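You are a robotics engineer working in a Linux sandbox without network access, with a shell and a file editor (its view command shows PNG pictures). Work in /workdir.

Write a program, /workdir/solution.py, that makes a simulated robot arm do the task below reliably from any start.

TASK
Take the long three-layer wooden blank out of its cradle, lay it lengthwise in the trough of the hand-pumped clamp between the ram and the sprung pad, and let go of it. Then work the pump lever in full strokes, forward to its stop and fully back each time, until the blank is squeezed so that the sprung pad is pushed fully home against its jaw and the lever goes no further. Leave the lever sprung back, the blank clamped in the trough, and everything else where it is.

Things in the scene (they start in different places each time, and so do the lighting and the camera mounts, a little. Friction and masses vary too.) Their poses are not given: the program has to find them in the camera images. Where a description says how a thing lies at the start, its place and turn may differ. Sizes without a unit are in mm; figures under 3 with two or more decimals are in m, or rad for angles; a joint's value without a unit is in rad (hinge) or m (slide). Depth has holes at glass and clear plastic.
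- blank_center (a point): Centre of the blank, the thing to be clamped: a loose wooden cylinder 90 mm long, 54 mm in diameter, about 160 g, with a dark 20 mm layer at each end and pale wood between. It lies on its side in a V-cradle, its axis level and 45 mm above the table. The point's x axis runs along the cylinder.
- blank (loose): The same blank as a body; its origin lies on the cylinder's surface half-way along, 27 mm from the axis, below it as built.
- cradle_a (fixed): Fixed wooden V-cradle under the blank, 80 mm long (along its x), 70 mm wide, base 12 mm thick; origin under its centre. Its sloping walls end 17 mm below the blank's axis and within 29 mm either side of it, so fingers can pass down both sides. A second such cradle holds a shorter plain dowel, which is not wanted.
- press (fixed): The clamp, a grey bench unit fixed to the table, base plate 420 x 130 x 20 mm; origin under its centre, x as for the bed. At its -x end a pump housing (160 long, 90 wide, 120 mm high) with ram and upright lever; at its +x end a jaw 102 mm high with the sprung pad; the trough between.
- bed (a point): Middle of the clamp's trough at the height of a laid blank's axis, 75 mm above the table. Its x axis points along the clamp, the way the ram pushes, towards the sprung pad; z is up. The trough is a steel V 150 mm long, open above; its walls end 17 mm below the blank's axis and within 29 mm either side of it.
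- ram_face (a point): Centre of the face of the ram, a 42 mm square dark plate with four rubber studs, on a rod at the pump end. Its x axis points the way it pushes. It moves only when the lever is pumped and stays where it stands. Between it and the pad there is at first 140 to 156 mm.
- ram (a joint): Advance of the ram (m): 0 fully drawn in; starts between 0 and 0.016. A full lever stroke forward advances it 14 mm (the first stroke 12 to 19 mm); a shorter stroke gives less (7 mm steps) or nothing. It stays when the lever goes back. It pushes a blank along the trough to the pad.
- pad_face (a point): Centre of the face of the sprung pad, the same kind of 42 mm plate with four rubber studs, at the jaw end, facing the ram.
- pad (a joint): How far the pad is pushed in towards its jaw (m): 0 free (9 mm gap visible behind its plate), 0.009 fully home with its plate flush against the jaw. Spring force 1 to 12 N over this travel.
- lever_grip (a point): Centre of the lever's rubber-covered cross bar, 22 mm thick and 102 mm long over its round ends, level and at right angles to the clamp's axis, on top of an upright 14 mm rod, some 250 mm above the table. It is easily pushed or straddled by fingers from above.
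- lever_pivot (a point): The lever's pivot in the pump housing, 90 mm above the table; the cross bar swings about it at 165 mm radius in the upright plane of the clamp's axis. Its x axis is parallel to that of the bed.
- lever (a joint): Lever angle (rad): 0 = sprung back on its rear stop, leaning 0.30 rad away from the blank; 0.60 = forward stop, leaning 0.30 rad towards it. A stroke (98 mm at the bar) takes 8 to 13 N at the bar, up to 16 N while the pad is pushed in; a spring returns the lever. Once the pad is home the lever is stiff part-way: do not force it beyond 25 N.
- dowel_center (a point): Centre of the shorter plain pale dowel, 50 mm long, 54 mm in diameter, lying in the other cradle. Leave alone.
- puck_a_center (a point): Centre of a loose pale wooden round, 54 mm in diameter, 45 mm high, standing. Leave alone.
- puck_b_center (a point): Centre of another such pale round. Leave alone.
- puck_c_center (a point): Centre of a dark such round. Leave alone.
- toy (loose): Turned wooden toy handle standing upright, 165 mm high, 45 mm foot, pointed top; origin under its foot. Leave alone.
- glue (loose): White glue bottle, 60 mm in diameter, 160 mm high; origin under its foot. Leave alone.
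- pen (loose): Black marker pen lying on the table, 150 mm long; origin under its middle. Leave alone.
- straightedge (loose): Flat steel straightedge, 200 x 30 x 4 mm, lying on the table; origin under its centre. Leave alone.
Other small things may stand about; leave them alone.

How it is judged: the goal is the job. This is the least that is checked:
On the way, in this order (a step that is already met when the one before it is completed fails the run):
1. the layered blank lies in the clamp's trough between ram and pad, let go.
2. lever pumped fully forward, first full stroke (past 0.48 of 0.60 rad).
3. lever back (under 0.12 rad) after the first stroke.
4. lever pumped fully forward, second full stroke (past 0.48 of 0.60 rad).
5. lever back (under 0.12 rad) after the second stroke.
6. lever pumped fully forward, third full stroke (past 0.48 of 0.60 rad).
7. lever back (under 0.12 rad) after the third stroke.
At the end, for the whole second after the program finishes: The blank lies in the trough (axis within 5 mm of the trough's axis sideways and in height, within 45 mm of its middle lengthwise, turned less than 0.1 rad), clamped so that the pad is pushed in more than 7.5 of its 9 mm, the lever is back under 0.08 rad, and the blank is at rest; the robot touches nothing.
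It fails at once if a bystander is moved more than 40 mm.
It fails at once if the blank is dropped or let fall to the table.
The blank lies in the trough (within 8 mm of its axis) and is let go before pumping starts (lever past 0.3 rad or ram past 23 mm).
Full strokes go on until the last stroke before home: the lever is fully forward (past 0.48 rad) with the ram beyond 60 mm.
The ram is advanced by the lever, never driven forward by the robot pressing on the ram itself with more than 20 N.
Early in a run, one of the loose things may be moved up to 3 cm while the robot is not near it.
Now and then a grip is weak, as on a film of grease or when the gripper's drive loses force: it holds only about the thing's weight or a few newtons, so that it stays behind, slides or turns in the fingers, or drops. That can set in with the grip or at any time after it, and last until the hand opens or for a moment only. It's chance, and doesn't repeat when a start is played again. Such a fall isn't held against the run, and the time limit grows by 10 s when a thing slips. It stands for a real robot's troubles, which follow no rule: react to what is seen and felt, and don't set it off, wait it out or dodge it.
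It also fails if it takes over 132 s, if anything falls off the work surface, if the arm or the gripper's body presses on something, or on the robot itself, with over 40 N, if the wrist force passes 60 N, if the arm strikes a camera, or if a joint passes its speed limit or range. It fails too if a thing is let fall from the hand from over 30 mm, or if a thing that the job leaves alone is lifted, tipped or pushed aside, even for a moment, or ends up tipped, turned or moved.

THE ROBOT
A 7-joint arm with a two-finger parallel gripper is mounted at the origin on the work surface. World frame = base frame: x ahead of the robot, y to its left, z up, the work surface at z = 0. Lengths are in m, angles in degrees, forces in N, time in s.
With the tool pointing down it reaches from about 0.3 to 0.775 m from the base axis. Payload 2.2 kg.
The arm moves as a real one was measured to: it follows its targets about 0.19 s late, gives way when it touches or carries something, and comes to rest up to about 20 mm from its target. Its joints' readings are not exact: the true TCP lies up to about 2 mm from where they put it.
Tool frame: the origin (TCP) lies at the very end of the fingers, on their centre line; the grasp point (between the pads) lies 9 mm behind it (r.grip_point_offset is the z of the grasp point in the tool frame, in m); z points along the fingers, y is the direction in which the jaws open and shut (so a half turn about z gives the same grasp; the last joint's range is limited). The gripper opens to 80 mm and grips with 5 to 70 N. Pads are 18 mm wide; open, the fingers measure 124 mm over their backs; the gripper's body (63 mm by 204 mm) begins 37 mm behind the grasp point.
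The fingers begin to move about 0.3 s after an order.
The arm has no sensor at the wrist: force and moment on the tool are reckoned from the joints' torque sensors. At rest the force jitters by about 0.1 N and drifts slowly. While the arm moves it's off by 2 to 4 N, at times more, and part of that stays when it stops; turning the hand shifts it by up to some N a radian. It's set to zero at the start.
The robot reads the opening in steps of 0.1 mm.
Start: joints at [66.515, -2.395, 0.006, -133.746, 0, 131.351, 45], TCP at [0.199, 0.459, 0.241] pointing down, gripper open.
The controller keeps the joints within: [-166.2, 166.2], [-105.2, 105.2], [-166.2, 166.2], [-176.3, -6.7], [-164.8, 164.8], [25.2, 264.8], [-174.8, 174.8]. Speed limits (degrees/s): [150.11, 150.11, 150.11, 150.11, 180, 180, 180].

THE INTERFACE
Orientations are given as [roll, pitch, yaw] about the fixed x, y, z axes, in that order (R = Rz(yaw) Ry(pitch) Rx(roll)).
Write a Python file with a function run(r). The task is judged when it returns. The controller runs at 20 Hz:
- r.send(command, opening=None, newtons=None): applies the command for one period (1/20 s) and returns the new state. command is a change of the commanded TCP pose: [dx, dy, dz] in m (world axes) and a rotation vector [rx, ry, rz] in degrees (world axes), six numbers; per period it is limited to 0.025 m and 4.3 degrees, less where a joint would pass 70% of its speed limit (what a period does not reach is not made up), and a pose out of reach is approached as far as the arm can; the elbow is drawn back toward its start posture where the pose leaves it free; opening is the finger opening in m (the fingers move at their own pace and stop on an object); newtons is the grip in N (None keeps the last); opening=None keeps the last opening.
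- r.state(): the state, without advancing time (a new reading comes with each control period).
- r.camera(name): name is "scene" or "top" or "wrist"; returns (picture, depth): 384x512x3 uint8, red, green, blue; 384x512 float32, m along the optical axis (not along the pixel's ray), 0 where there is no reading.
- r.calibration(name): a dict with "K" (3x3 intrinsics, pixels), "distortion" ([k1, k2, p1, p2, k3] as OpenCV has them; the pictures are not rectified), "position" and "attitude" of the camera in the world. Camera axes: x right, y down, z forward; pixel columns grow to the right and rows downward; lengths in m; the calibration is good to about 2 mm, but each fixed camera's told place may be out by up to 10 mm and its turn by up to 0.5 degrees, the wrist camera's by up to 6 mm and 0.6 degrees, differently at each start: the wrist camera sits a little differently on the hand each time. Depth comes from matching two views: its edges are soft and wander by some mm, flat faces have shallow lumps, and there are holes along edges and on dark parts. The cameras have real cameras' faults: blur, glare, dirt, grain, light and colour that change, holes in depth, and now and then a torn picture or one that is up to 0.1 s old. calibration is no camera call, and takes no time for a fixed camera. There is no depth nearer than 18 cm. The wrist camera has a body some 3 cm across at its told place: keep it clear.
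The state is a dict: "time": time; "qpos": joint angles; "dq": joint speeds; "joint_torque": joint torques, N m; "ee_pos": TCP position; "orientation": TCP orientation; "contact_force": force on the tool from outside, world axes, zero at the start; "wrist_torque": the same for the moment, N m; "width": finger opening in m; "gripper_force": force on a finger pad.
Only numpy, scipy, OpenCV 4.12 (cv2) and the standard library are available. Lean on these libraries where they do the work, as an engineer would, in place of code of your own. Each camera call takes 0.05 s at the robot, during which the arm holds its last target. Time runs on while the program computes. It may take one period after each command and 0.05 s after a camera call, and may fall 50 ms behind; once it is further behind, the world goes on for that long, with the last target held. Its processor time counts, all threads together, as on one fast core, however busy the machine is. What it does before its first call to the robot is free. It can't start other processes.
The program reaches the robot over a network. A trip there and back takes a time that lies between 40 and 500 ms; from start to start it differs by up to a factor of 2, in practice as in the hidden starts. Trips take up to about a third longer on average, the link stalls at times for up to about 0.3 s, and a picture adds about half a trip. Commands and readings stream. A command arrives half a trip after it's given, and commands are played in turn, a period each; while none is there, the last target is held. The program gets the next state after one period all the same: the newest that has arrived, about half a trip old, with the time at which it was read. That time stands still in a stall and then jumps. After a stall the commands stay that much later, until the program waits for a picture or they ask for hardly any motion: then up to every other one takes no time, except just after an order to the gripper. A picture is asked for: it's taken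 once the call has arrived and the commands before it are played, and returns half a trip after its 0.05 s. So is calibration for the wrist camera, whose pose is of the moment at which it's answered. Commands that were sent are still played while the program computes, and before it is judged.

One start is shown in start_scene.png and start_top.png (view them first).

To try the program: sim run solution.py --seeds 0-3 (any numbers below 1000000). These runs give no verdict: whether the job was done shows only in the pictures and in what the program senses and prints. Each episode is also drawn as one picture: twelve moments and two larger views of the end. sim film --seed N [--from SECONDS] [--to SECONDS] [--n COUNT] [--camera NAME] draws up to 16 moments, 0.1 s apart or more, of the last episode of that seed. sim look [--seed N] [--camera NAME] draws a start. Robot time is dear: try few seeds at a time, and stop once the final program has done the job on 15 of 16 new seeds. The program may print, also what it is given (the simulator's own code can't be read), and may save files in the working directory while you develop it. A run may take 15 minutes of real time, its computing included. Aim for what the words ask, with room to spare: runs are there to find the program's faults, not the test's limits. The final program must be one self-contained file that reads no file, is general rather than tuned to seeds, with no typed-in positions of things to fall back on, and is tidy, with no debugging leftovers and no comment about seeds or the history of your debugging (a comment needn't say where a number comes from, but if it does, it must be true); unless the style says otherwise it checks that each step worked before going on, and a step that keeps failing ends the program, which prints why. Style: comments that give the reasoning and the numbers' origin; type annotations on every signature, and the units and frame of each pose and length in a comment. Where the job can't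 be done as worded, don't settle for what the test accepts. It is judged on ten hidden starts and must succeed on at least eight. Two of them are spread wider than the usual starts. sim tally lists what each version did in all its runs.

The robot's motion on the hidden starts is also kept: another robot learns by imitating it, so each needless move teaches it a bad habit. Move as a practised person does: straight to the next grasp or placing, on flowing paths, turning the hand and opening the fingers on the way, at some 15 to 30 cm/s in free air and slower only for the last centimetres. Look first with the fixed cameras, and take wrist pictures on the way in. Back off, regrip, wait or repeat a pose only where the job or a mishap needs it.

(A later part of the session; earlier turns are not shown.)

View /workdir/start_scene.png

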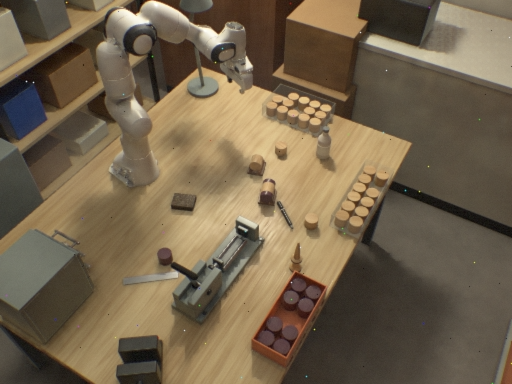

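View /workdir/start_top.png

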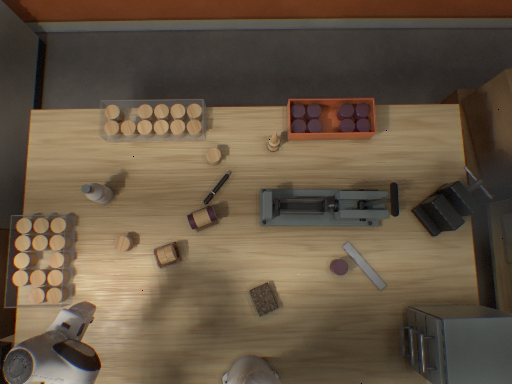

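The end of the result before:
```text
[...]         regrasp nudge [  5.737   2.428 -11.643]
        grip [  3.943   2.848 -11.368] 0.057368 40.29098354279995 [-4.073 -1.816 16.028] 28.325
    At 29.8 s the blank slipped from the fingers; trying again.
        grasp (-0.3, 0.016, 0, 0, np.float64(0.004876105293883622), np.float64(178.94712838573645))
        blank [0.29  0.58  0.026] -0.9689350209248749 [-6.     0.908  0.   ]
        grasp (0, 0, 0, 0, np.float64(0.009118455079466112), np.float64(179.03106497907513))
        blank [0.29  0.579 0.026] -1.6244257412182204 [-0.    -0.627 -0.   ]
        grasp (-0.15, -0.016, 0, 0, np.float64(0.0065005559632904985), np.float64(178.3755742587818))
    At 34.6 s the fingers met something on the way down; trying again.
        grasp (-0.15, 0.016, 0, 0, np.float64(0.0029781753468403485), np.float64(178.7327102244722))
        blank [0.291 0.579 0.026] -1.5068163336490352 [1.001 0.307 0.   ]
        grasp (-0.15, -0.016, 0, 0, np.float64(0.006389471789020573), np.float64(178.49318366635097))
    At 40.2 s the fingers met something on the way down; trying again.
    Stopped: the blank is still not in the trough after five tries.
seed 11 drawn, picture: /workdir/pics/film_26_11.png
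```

View /workdir/pics/film_26_11.png

View /workdir/pics/film_23_5.png

```bash
cd /workdir; python3 - <<'E'
import pickle,numpy as np
np.set_printoptions(precision=1,suppress=True,linewidth=170)
log,pics,cal,notes=pickle.load(open('data/x9.pkl','rb'))
for c,o,s in log[::2]:
    if 9.3<s['time']<13: print('%.2f'%s['time'],s['ee_pos']*1000,s['contact_force'],round(s['width']*1000,1),round(s['gripper_force'],1))
log,pics,cal,notes=pickle.load(open('data/x10.pkl','rb'))
for c,o,s in log[::6]:
    if 9.3<s['time']<32: print('%.2f'%s['time'],s['ee_pos']*1000,s['qpos'].round(),round(s['width']*1000,1))
E
python3 plot.py data/x11.pkl 2>/dev/null
```

View /workdir/pics/b.png

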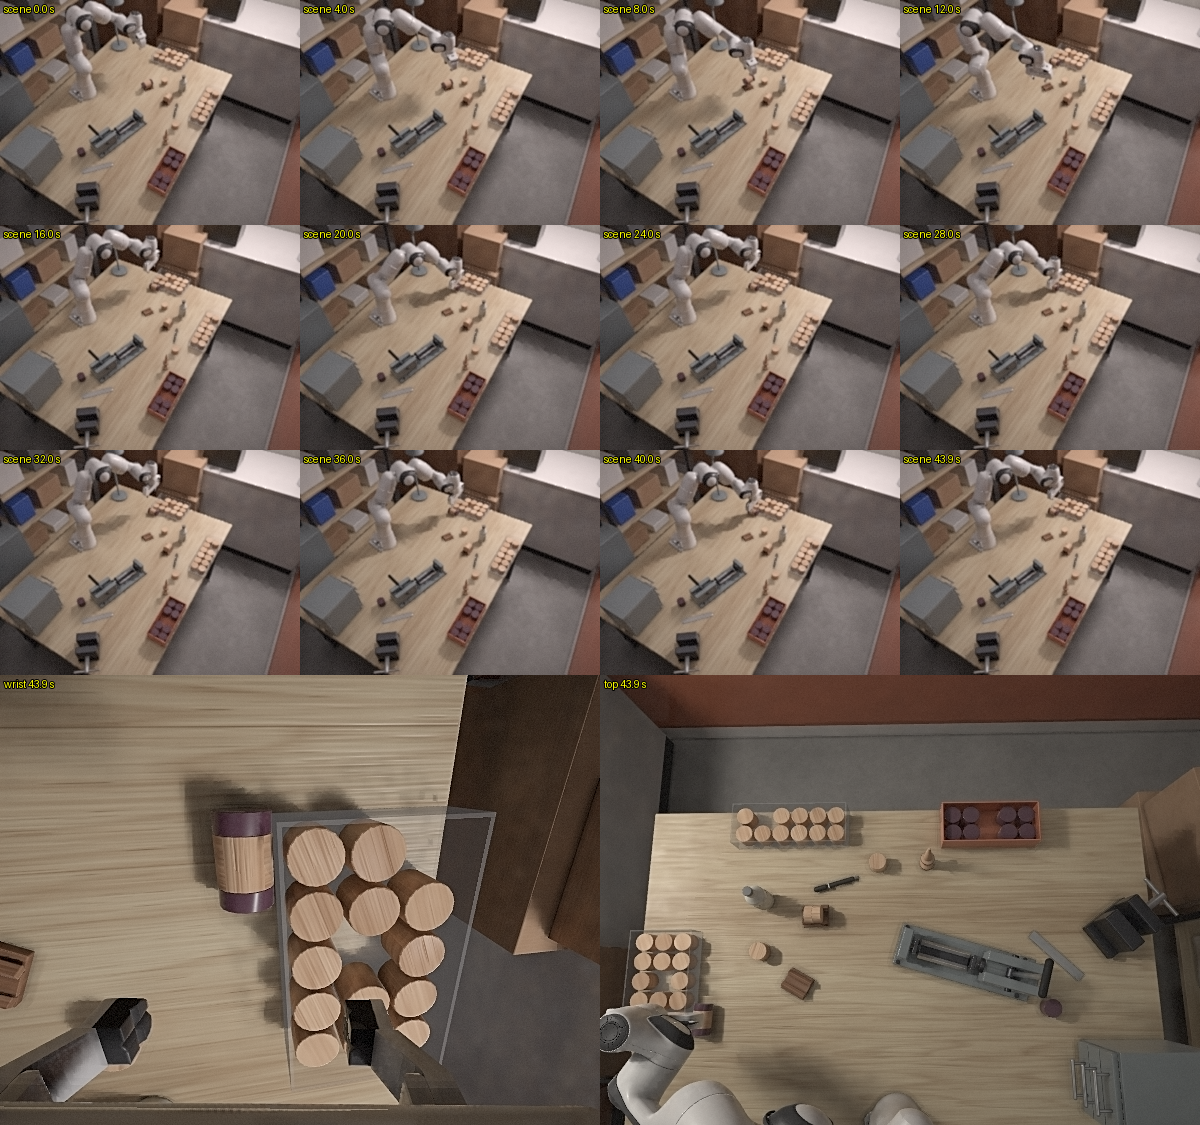

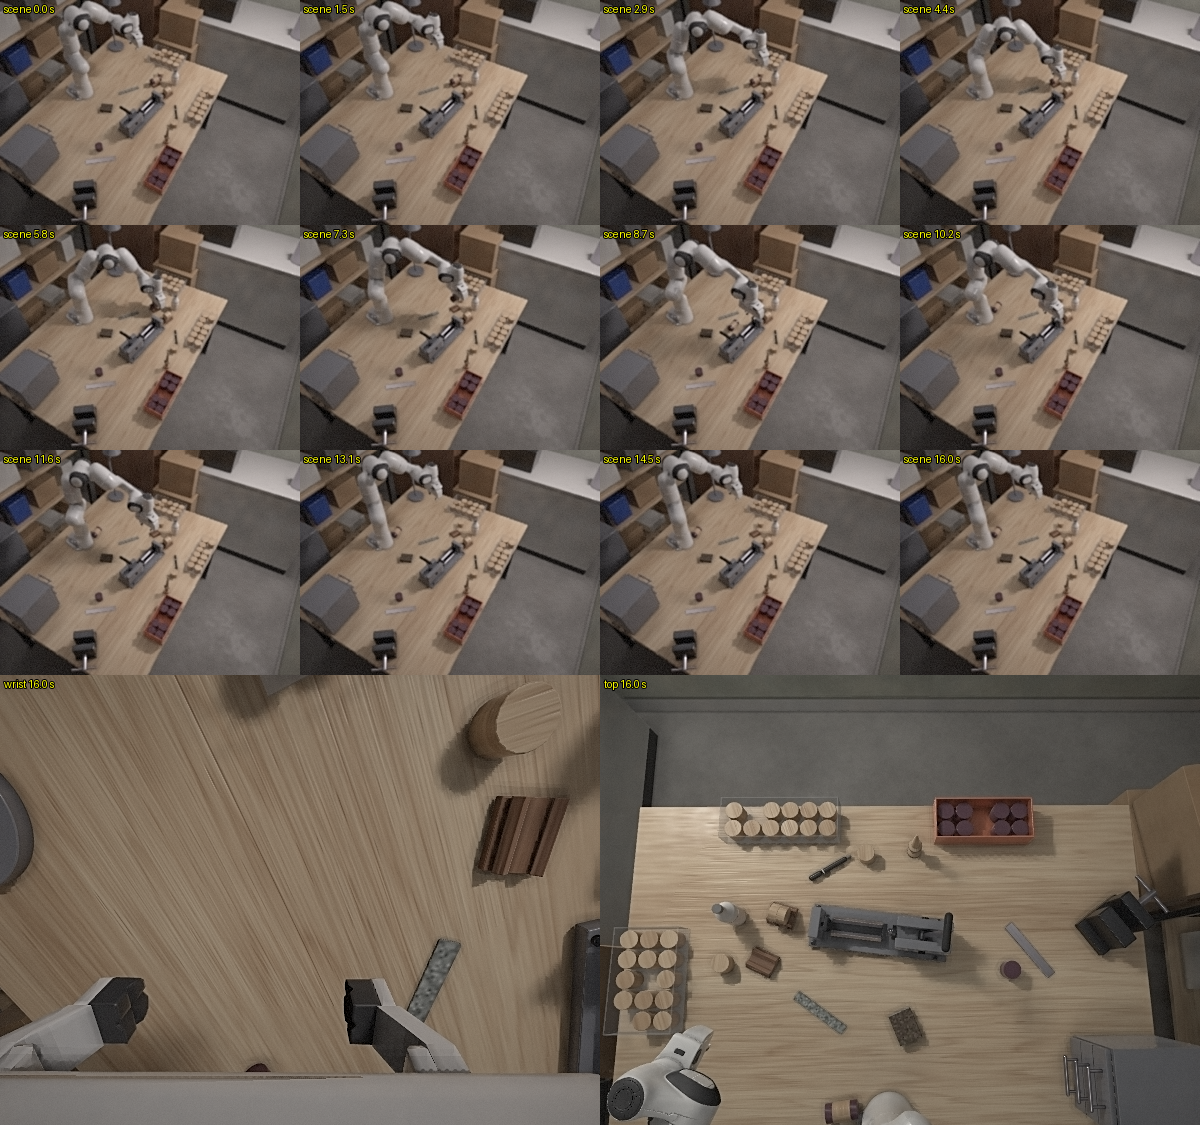

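```text
9.35 [ 465.3 -131.9  204.5] [-0.6  1.3 -2.4] 53.4 40.0
9.47 [ 465.3 -132.2  204.6] [-0.2  0.9 -2.2] 53.4 40.0
9.57 [ 465.2 -132.3  204.6] [-0.2  0.5 -2.3] 53.4 40.0
9.65 [ 465.2 -132.3  204.6] [-0.3  0.5 -2.5] 53.4 40.0
9.75 [ 465.5 -132.2  204.6] [-0.8  0.9 -2.1] 53.4 40.0
9.88 [ 466.2 -132.1  203.4] [ 0.6  0.5 -1.9] 53.4 40.0
9.95 [ 466.3 -133.   200.5] [ 0.2  1.8 -2.5] 53.4 40.0
10.07 [ 467.3 -137.4  189.6] [ 0.1  0.7 -2. ] 53.4 40.0
10.18 [ 468.5 -142.5  175.1] [ 0.6  1.  -1.5] 53.4 40.0
10.25 [ 469.1 -146.2  161.4] [-0.1  1.1 -2.5] 53.4 40.0
10.34 [ 469.5 -149.7  142.8] [ 0.2  0.8 -1.4] 56.1 0.0
10.47 [ 469.4 -152.4  117.3] [-0.9  0.8 -1.8] 59.8 0.0
10.57 [ 470.1 -153.3  107.5] [-3.6  3.4 14.4] 60.1 7.2
10.67 [ 473.  -152.6  108.9] [-3.7  3.9 15.8] 55.2 8.7
10.77 [ 475.  -152.3  109.4] [-2.8  4.1 19.8] 46.0 10.0
10.87 [ 477.7 -151.8  109.7] [-0.5  4.9 17.8] 36.1 9.2
10.97 [ 481.7 -150.8  108.6] [ 2.2  4.7 15.7] 26.0 8.3
11.07 [ 485.9 -149.8  105.4] [ 4.3  3.7 11.7] 15.1 7.1
11.16 [ 488.2 -149.3  101.9] [ 4.5  4.5 10.3] 6.8 6.3
11.28 [ 490.8 -148.8   97.5] [ 7.   5.1 10.1] 0.6 6.5
11.38 [ 491.7 -148.7   94.7] [7.7 4.9 9.5] 0.4 7.0
11.47 [ 492.4 -148.8   93.5] [7.1 4.3 8.3] 0.4 6.0
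11.57 [ 492.1 -149.2   92.8] [6.9 3.7 7.1] 0.4 5.6
11.67 [ 491.7 -149.6   92.2] [6.5 3.6 7. ] 0.4 5.4
11.75 [ 491.6 -149.7   92. ] [6.1 3.1 6.3] 0.4 5.3
11.87 [ 491.5 -149.8   91.8] [6.  3.  6.3] 0.4 5.3
11.96 [ 491.4 -149.8   91.7] [6.3 2.6 6.2] 0.4 5.3
12.07 [ 491.5 -149.8   91.6] [6.2 2.4 6.2] 0.4 5.3
12.12 [ 491.5 -149.8   91.6] [6.2 2.7 6.3] 0.4 5.3
12.26 [ 491.5 -149.8   91.5] [6.8 3.  6.3] 0.4 5.4
12.38 [ 491.5 -149.8   91.4] [6.9 3.4 6.9] 0.4 5.4
12.47 [ 491.6 -149.8   91.4] [6.6 3.3 7.2] 0.4 5.4
12.54 [ 491.6 -149.8   91.3] [6.7 2.8 6.9] 0.4 5.4
12.67 [ 491.7 -149.8   91.4] [5.9 3.6 6.5] 0.4 4.9
12.78 [ 492.9 -149.9   92.5] [6.1 5.2 6. ] 3.8 5.4
12.88 [ 494.2 -149.7   97.6] [4.5 3.5 2.6] 12.8 2.5
12.97 [ 490.9 -150.9  105.7] [-0.1  1.8 -2.9] 22.0 0.0
9.38 [651.2 226.2 207.9] [ 22.  30.  -4. -93.   2. 124. -34.] 53.4
9.68 [667.3 137.2 199.6] [ 17.  30.  -6. -94.   2. 124. -35.] 53.4
9.98 [679.6  53.  200.9] [ 11.  30.  -7. -94.   3. 124. -37.] 57.7
11.13 [699.  -54.1 206.7] [  2.  33.  -8. -89.   4. 122. -39.] 0.4
12.88 [699.4 -52.9 206.3] [  1.  33.  -7. -89.   4. 122. -39.] 79.9
13.22 [699.4 -52.9 206.3] [  1.  33.  -7. -89.   4. 122. -39.] 79.9
13.51 [699.4 -52.3 206.2] [  1.  33.  -7. -89.   4. 122. -39.] 79.9
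13.83 [689.1 -33.3 202. ] [  1.  32.  -5. -91.   4. 122. -38.] 79.9
14.13 [645.1  22.7 205.4] [   5.   24.   -4. -103.    3.  126.  -32.] 79.9
14.43 [582.9  88.4 211.5] [  10.   15.   -1. -116.    2.  129.  -23.] 79.9
14.71 [525.2 144.  214.9] [  14.    8.    1. -125.    2.  131.  -15.] 79.9
15.02 [461.3 206.  219. ] [  18.    1.    5. -133.    2.  133.   -5.] 79.9
15.33 [397.1 267.6 223.4] [  24.   -4.   10. -138.    2.  133.    6.] 79.9
15.62 [340.2 323.  227.2] [  30.   -6.   14. -140.    2.  133.   16.] 79.9
15.93 [274.6 381.1 229.2] [  36.   -6.   18. -140.    2.  133.   28.] 79.9
17.02 [197.3 454.5 236.6] [  46.   -3.   20. -135.    2.  133.   42.] 79.9
17.32 [197.1 454.6 236.7] [  46.   -3.   20. -135.    2.  133.   42.] 79.9
17.57 [197.6 454.4 236.7] [  47.   -3.   19. -135.    2.  133.   42.] 79.9
17.92 [213.1 426.1 229.1] [  48.   -5.   15. -138.    2.  133.   38.] 79.9
18.20 [235.7 351.8 226. ] [  48.  -13.    8. -147.    2.  133.   27.] 79.9
18.52 [251.7 268.7 224.4] [  46.  -23.    1. -157.    1.  133.   15.] 79.9
18.80 [272.4 192.6 220. ] [  41.  -30.   -7. -164.   -4.  133.    3.] 79.9
19.09 [291.9 111.7 215.8] [  34.  -35.  -15. -168.  -11.  133.  -11.] 79.9
19.43 [308.8  20.8 210.2] [  25.  -37.  -25. -168.  -19.  132.  -27.] 79.9
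20.41 [319.3 -53.  207.7] [  19.  -35.  -33. -165.  -23.  132.  -42.] 79.9
21.35 [319.2 -54.9 208.2] [  18.  -34.  -32. -165.  -23.  132.  -43.] 79.9
21.68 [319.2 -54.9 208.2] [  18.  -34.  -32. -165.  -23.  132.  -43.] 79.9
21.98 [322.8 -58.5 203.3] [  18.  -33.  -32. -165.  -23.  134.  -43.] 79.9
22.28 [322.9 -69.4 166.3] [  16.  -25.  -34. -167.  -23.  144.  -46.] 79.9
22.57 [316.9 -80.6 112.6] [  19.  -13.  -39. -169.  -17.  158.  -52.] 79.9
22.88 [310.1 -83.9  64. ] [  26.    1.  -38. -169.   18.  169.  -77.] 79.9
23.18 [309.8 -84.1  41.5] [  20.    9.  -26. -166.   36.  172.  -90.] 79.9
23.48 [309.7 -87.1  33.5] [  15.   11.  -21. -165.   38.  173.  -93.] 79.9
23.77 [310.2 -87.2  33.2] [  14.   11.  -20. -165.   38.  173.  -93.] 79.9
24.07 [310.3 -87.2  32.9] [  13.   11.  -19. -165.   38.  173.  -93.] 79.9
24.37 [310.4 -87.7  32.7] [  12.   11.  -18. -165.   38.  173.  -93.] 79.9
24.66 [310.6 -88.5  32.5] [  11.   11.  -18. -165.   37.  173.  -93.] 79.9
24.97 [310.9 -88.8  32.2] [  10.   11.  -16. -165.   37.  173.  -93.] 79.9
25.23 [312.1 -90.8  25.2] [   4.   13.  -10. -164.   38.  175.  -94.] 79.9
25.52 [312.8 -93.5  18.9] [   1.   14.   -8. -163.   38.  176.  -94.] 77.8
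25.88 [314.3 -93.5  18.9] [  -0.   14.   -7. -163.   38.  176.  -94.] 53.4
26.17 [314.5 -93.5  18.9] [  -1.   14.   -7. -163.   37.  176.  -94.] 53.4
26.48 [314.7 -93.5  18.9] [  -2.   14.   -6. -164.   36.  176.  -93.] 53.4
26.78 [ 319.4 -104.5   25.8] [   3.   13.  -13. -164.   26.  175.  -87.] 53.4
27.07 [ 327.1 -105.5   70.5] [  10.    2.  -28. -165.   -5.  165.  -64.] 53.4
27.38 [328.4 -96.3 153.9] [   8.  -18.  -27. -165.  -14.  146.  -56.] 53.4
27.68 [371.2 -93.2 214.5] [   8.  -22.  -24. -158.  -10.  139.  -53.] 53.4
27.98 [451.7 -86.2 217.9] [   9.   -8.  -21. -144.   -2.  139.  -53.] 53.4
28.24 [525.2 -78.2 213.2] [   9.    5.  -18. -130.    3.  136.  -51.] 53.4
28.58 [619.5 -66.5 212.6] [   8.   19.  -15. -110.    7.  130.  -47.] 53.4
29.70 [700.1 -61.9 204.3] [  3.  34. -11. -88.   7. 122. -43.] 53.4
29.98 [700.1 -61.8 204.2] [  3.  34. -11. -88.   7. 122. -43.] 53.4
30.30 [698.3 -63.8 195.7] [  2.  34. -10. -88.   7. 122. -43.] 53.4
30.57 [693.9 -73.  150.6] [  1.  37.  -8. -90.   7. 126. -43.] 53.4
30.91 [689.2 -76.8  90.7] [ -1.  42.  -7. -91.   7. 132. -43.] 53.4
31.19 [689.  -76.6  77.5] [ -1.  43.  -6. -91.   6. 133. -43.] 53.4
31.50 [689.8 -77.1  68.9] [ -2.  44.  -5. -91.   6. 135. -43.] 53.4
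31.80 [690.1 -77.1  68.6] [ -2.  44.  -5. -91.   5. 135. -43.] 53.4
```

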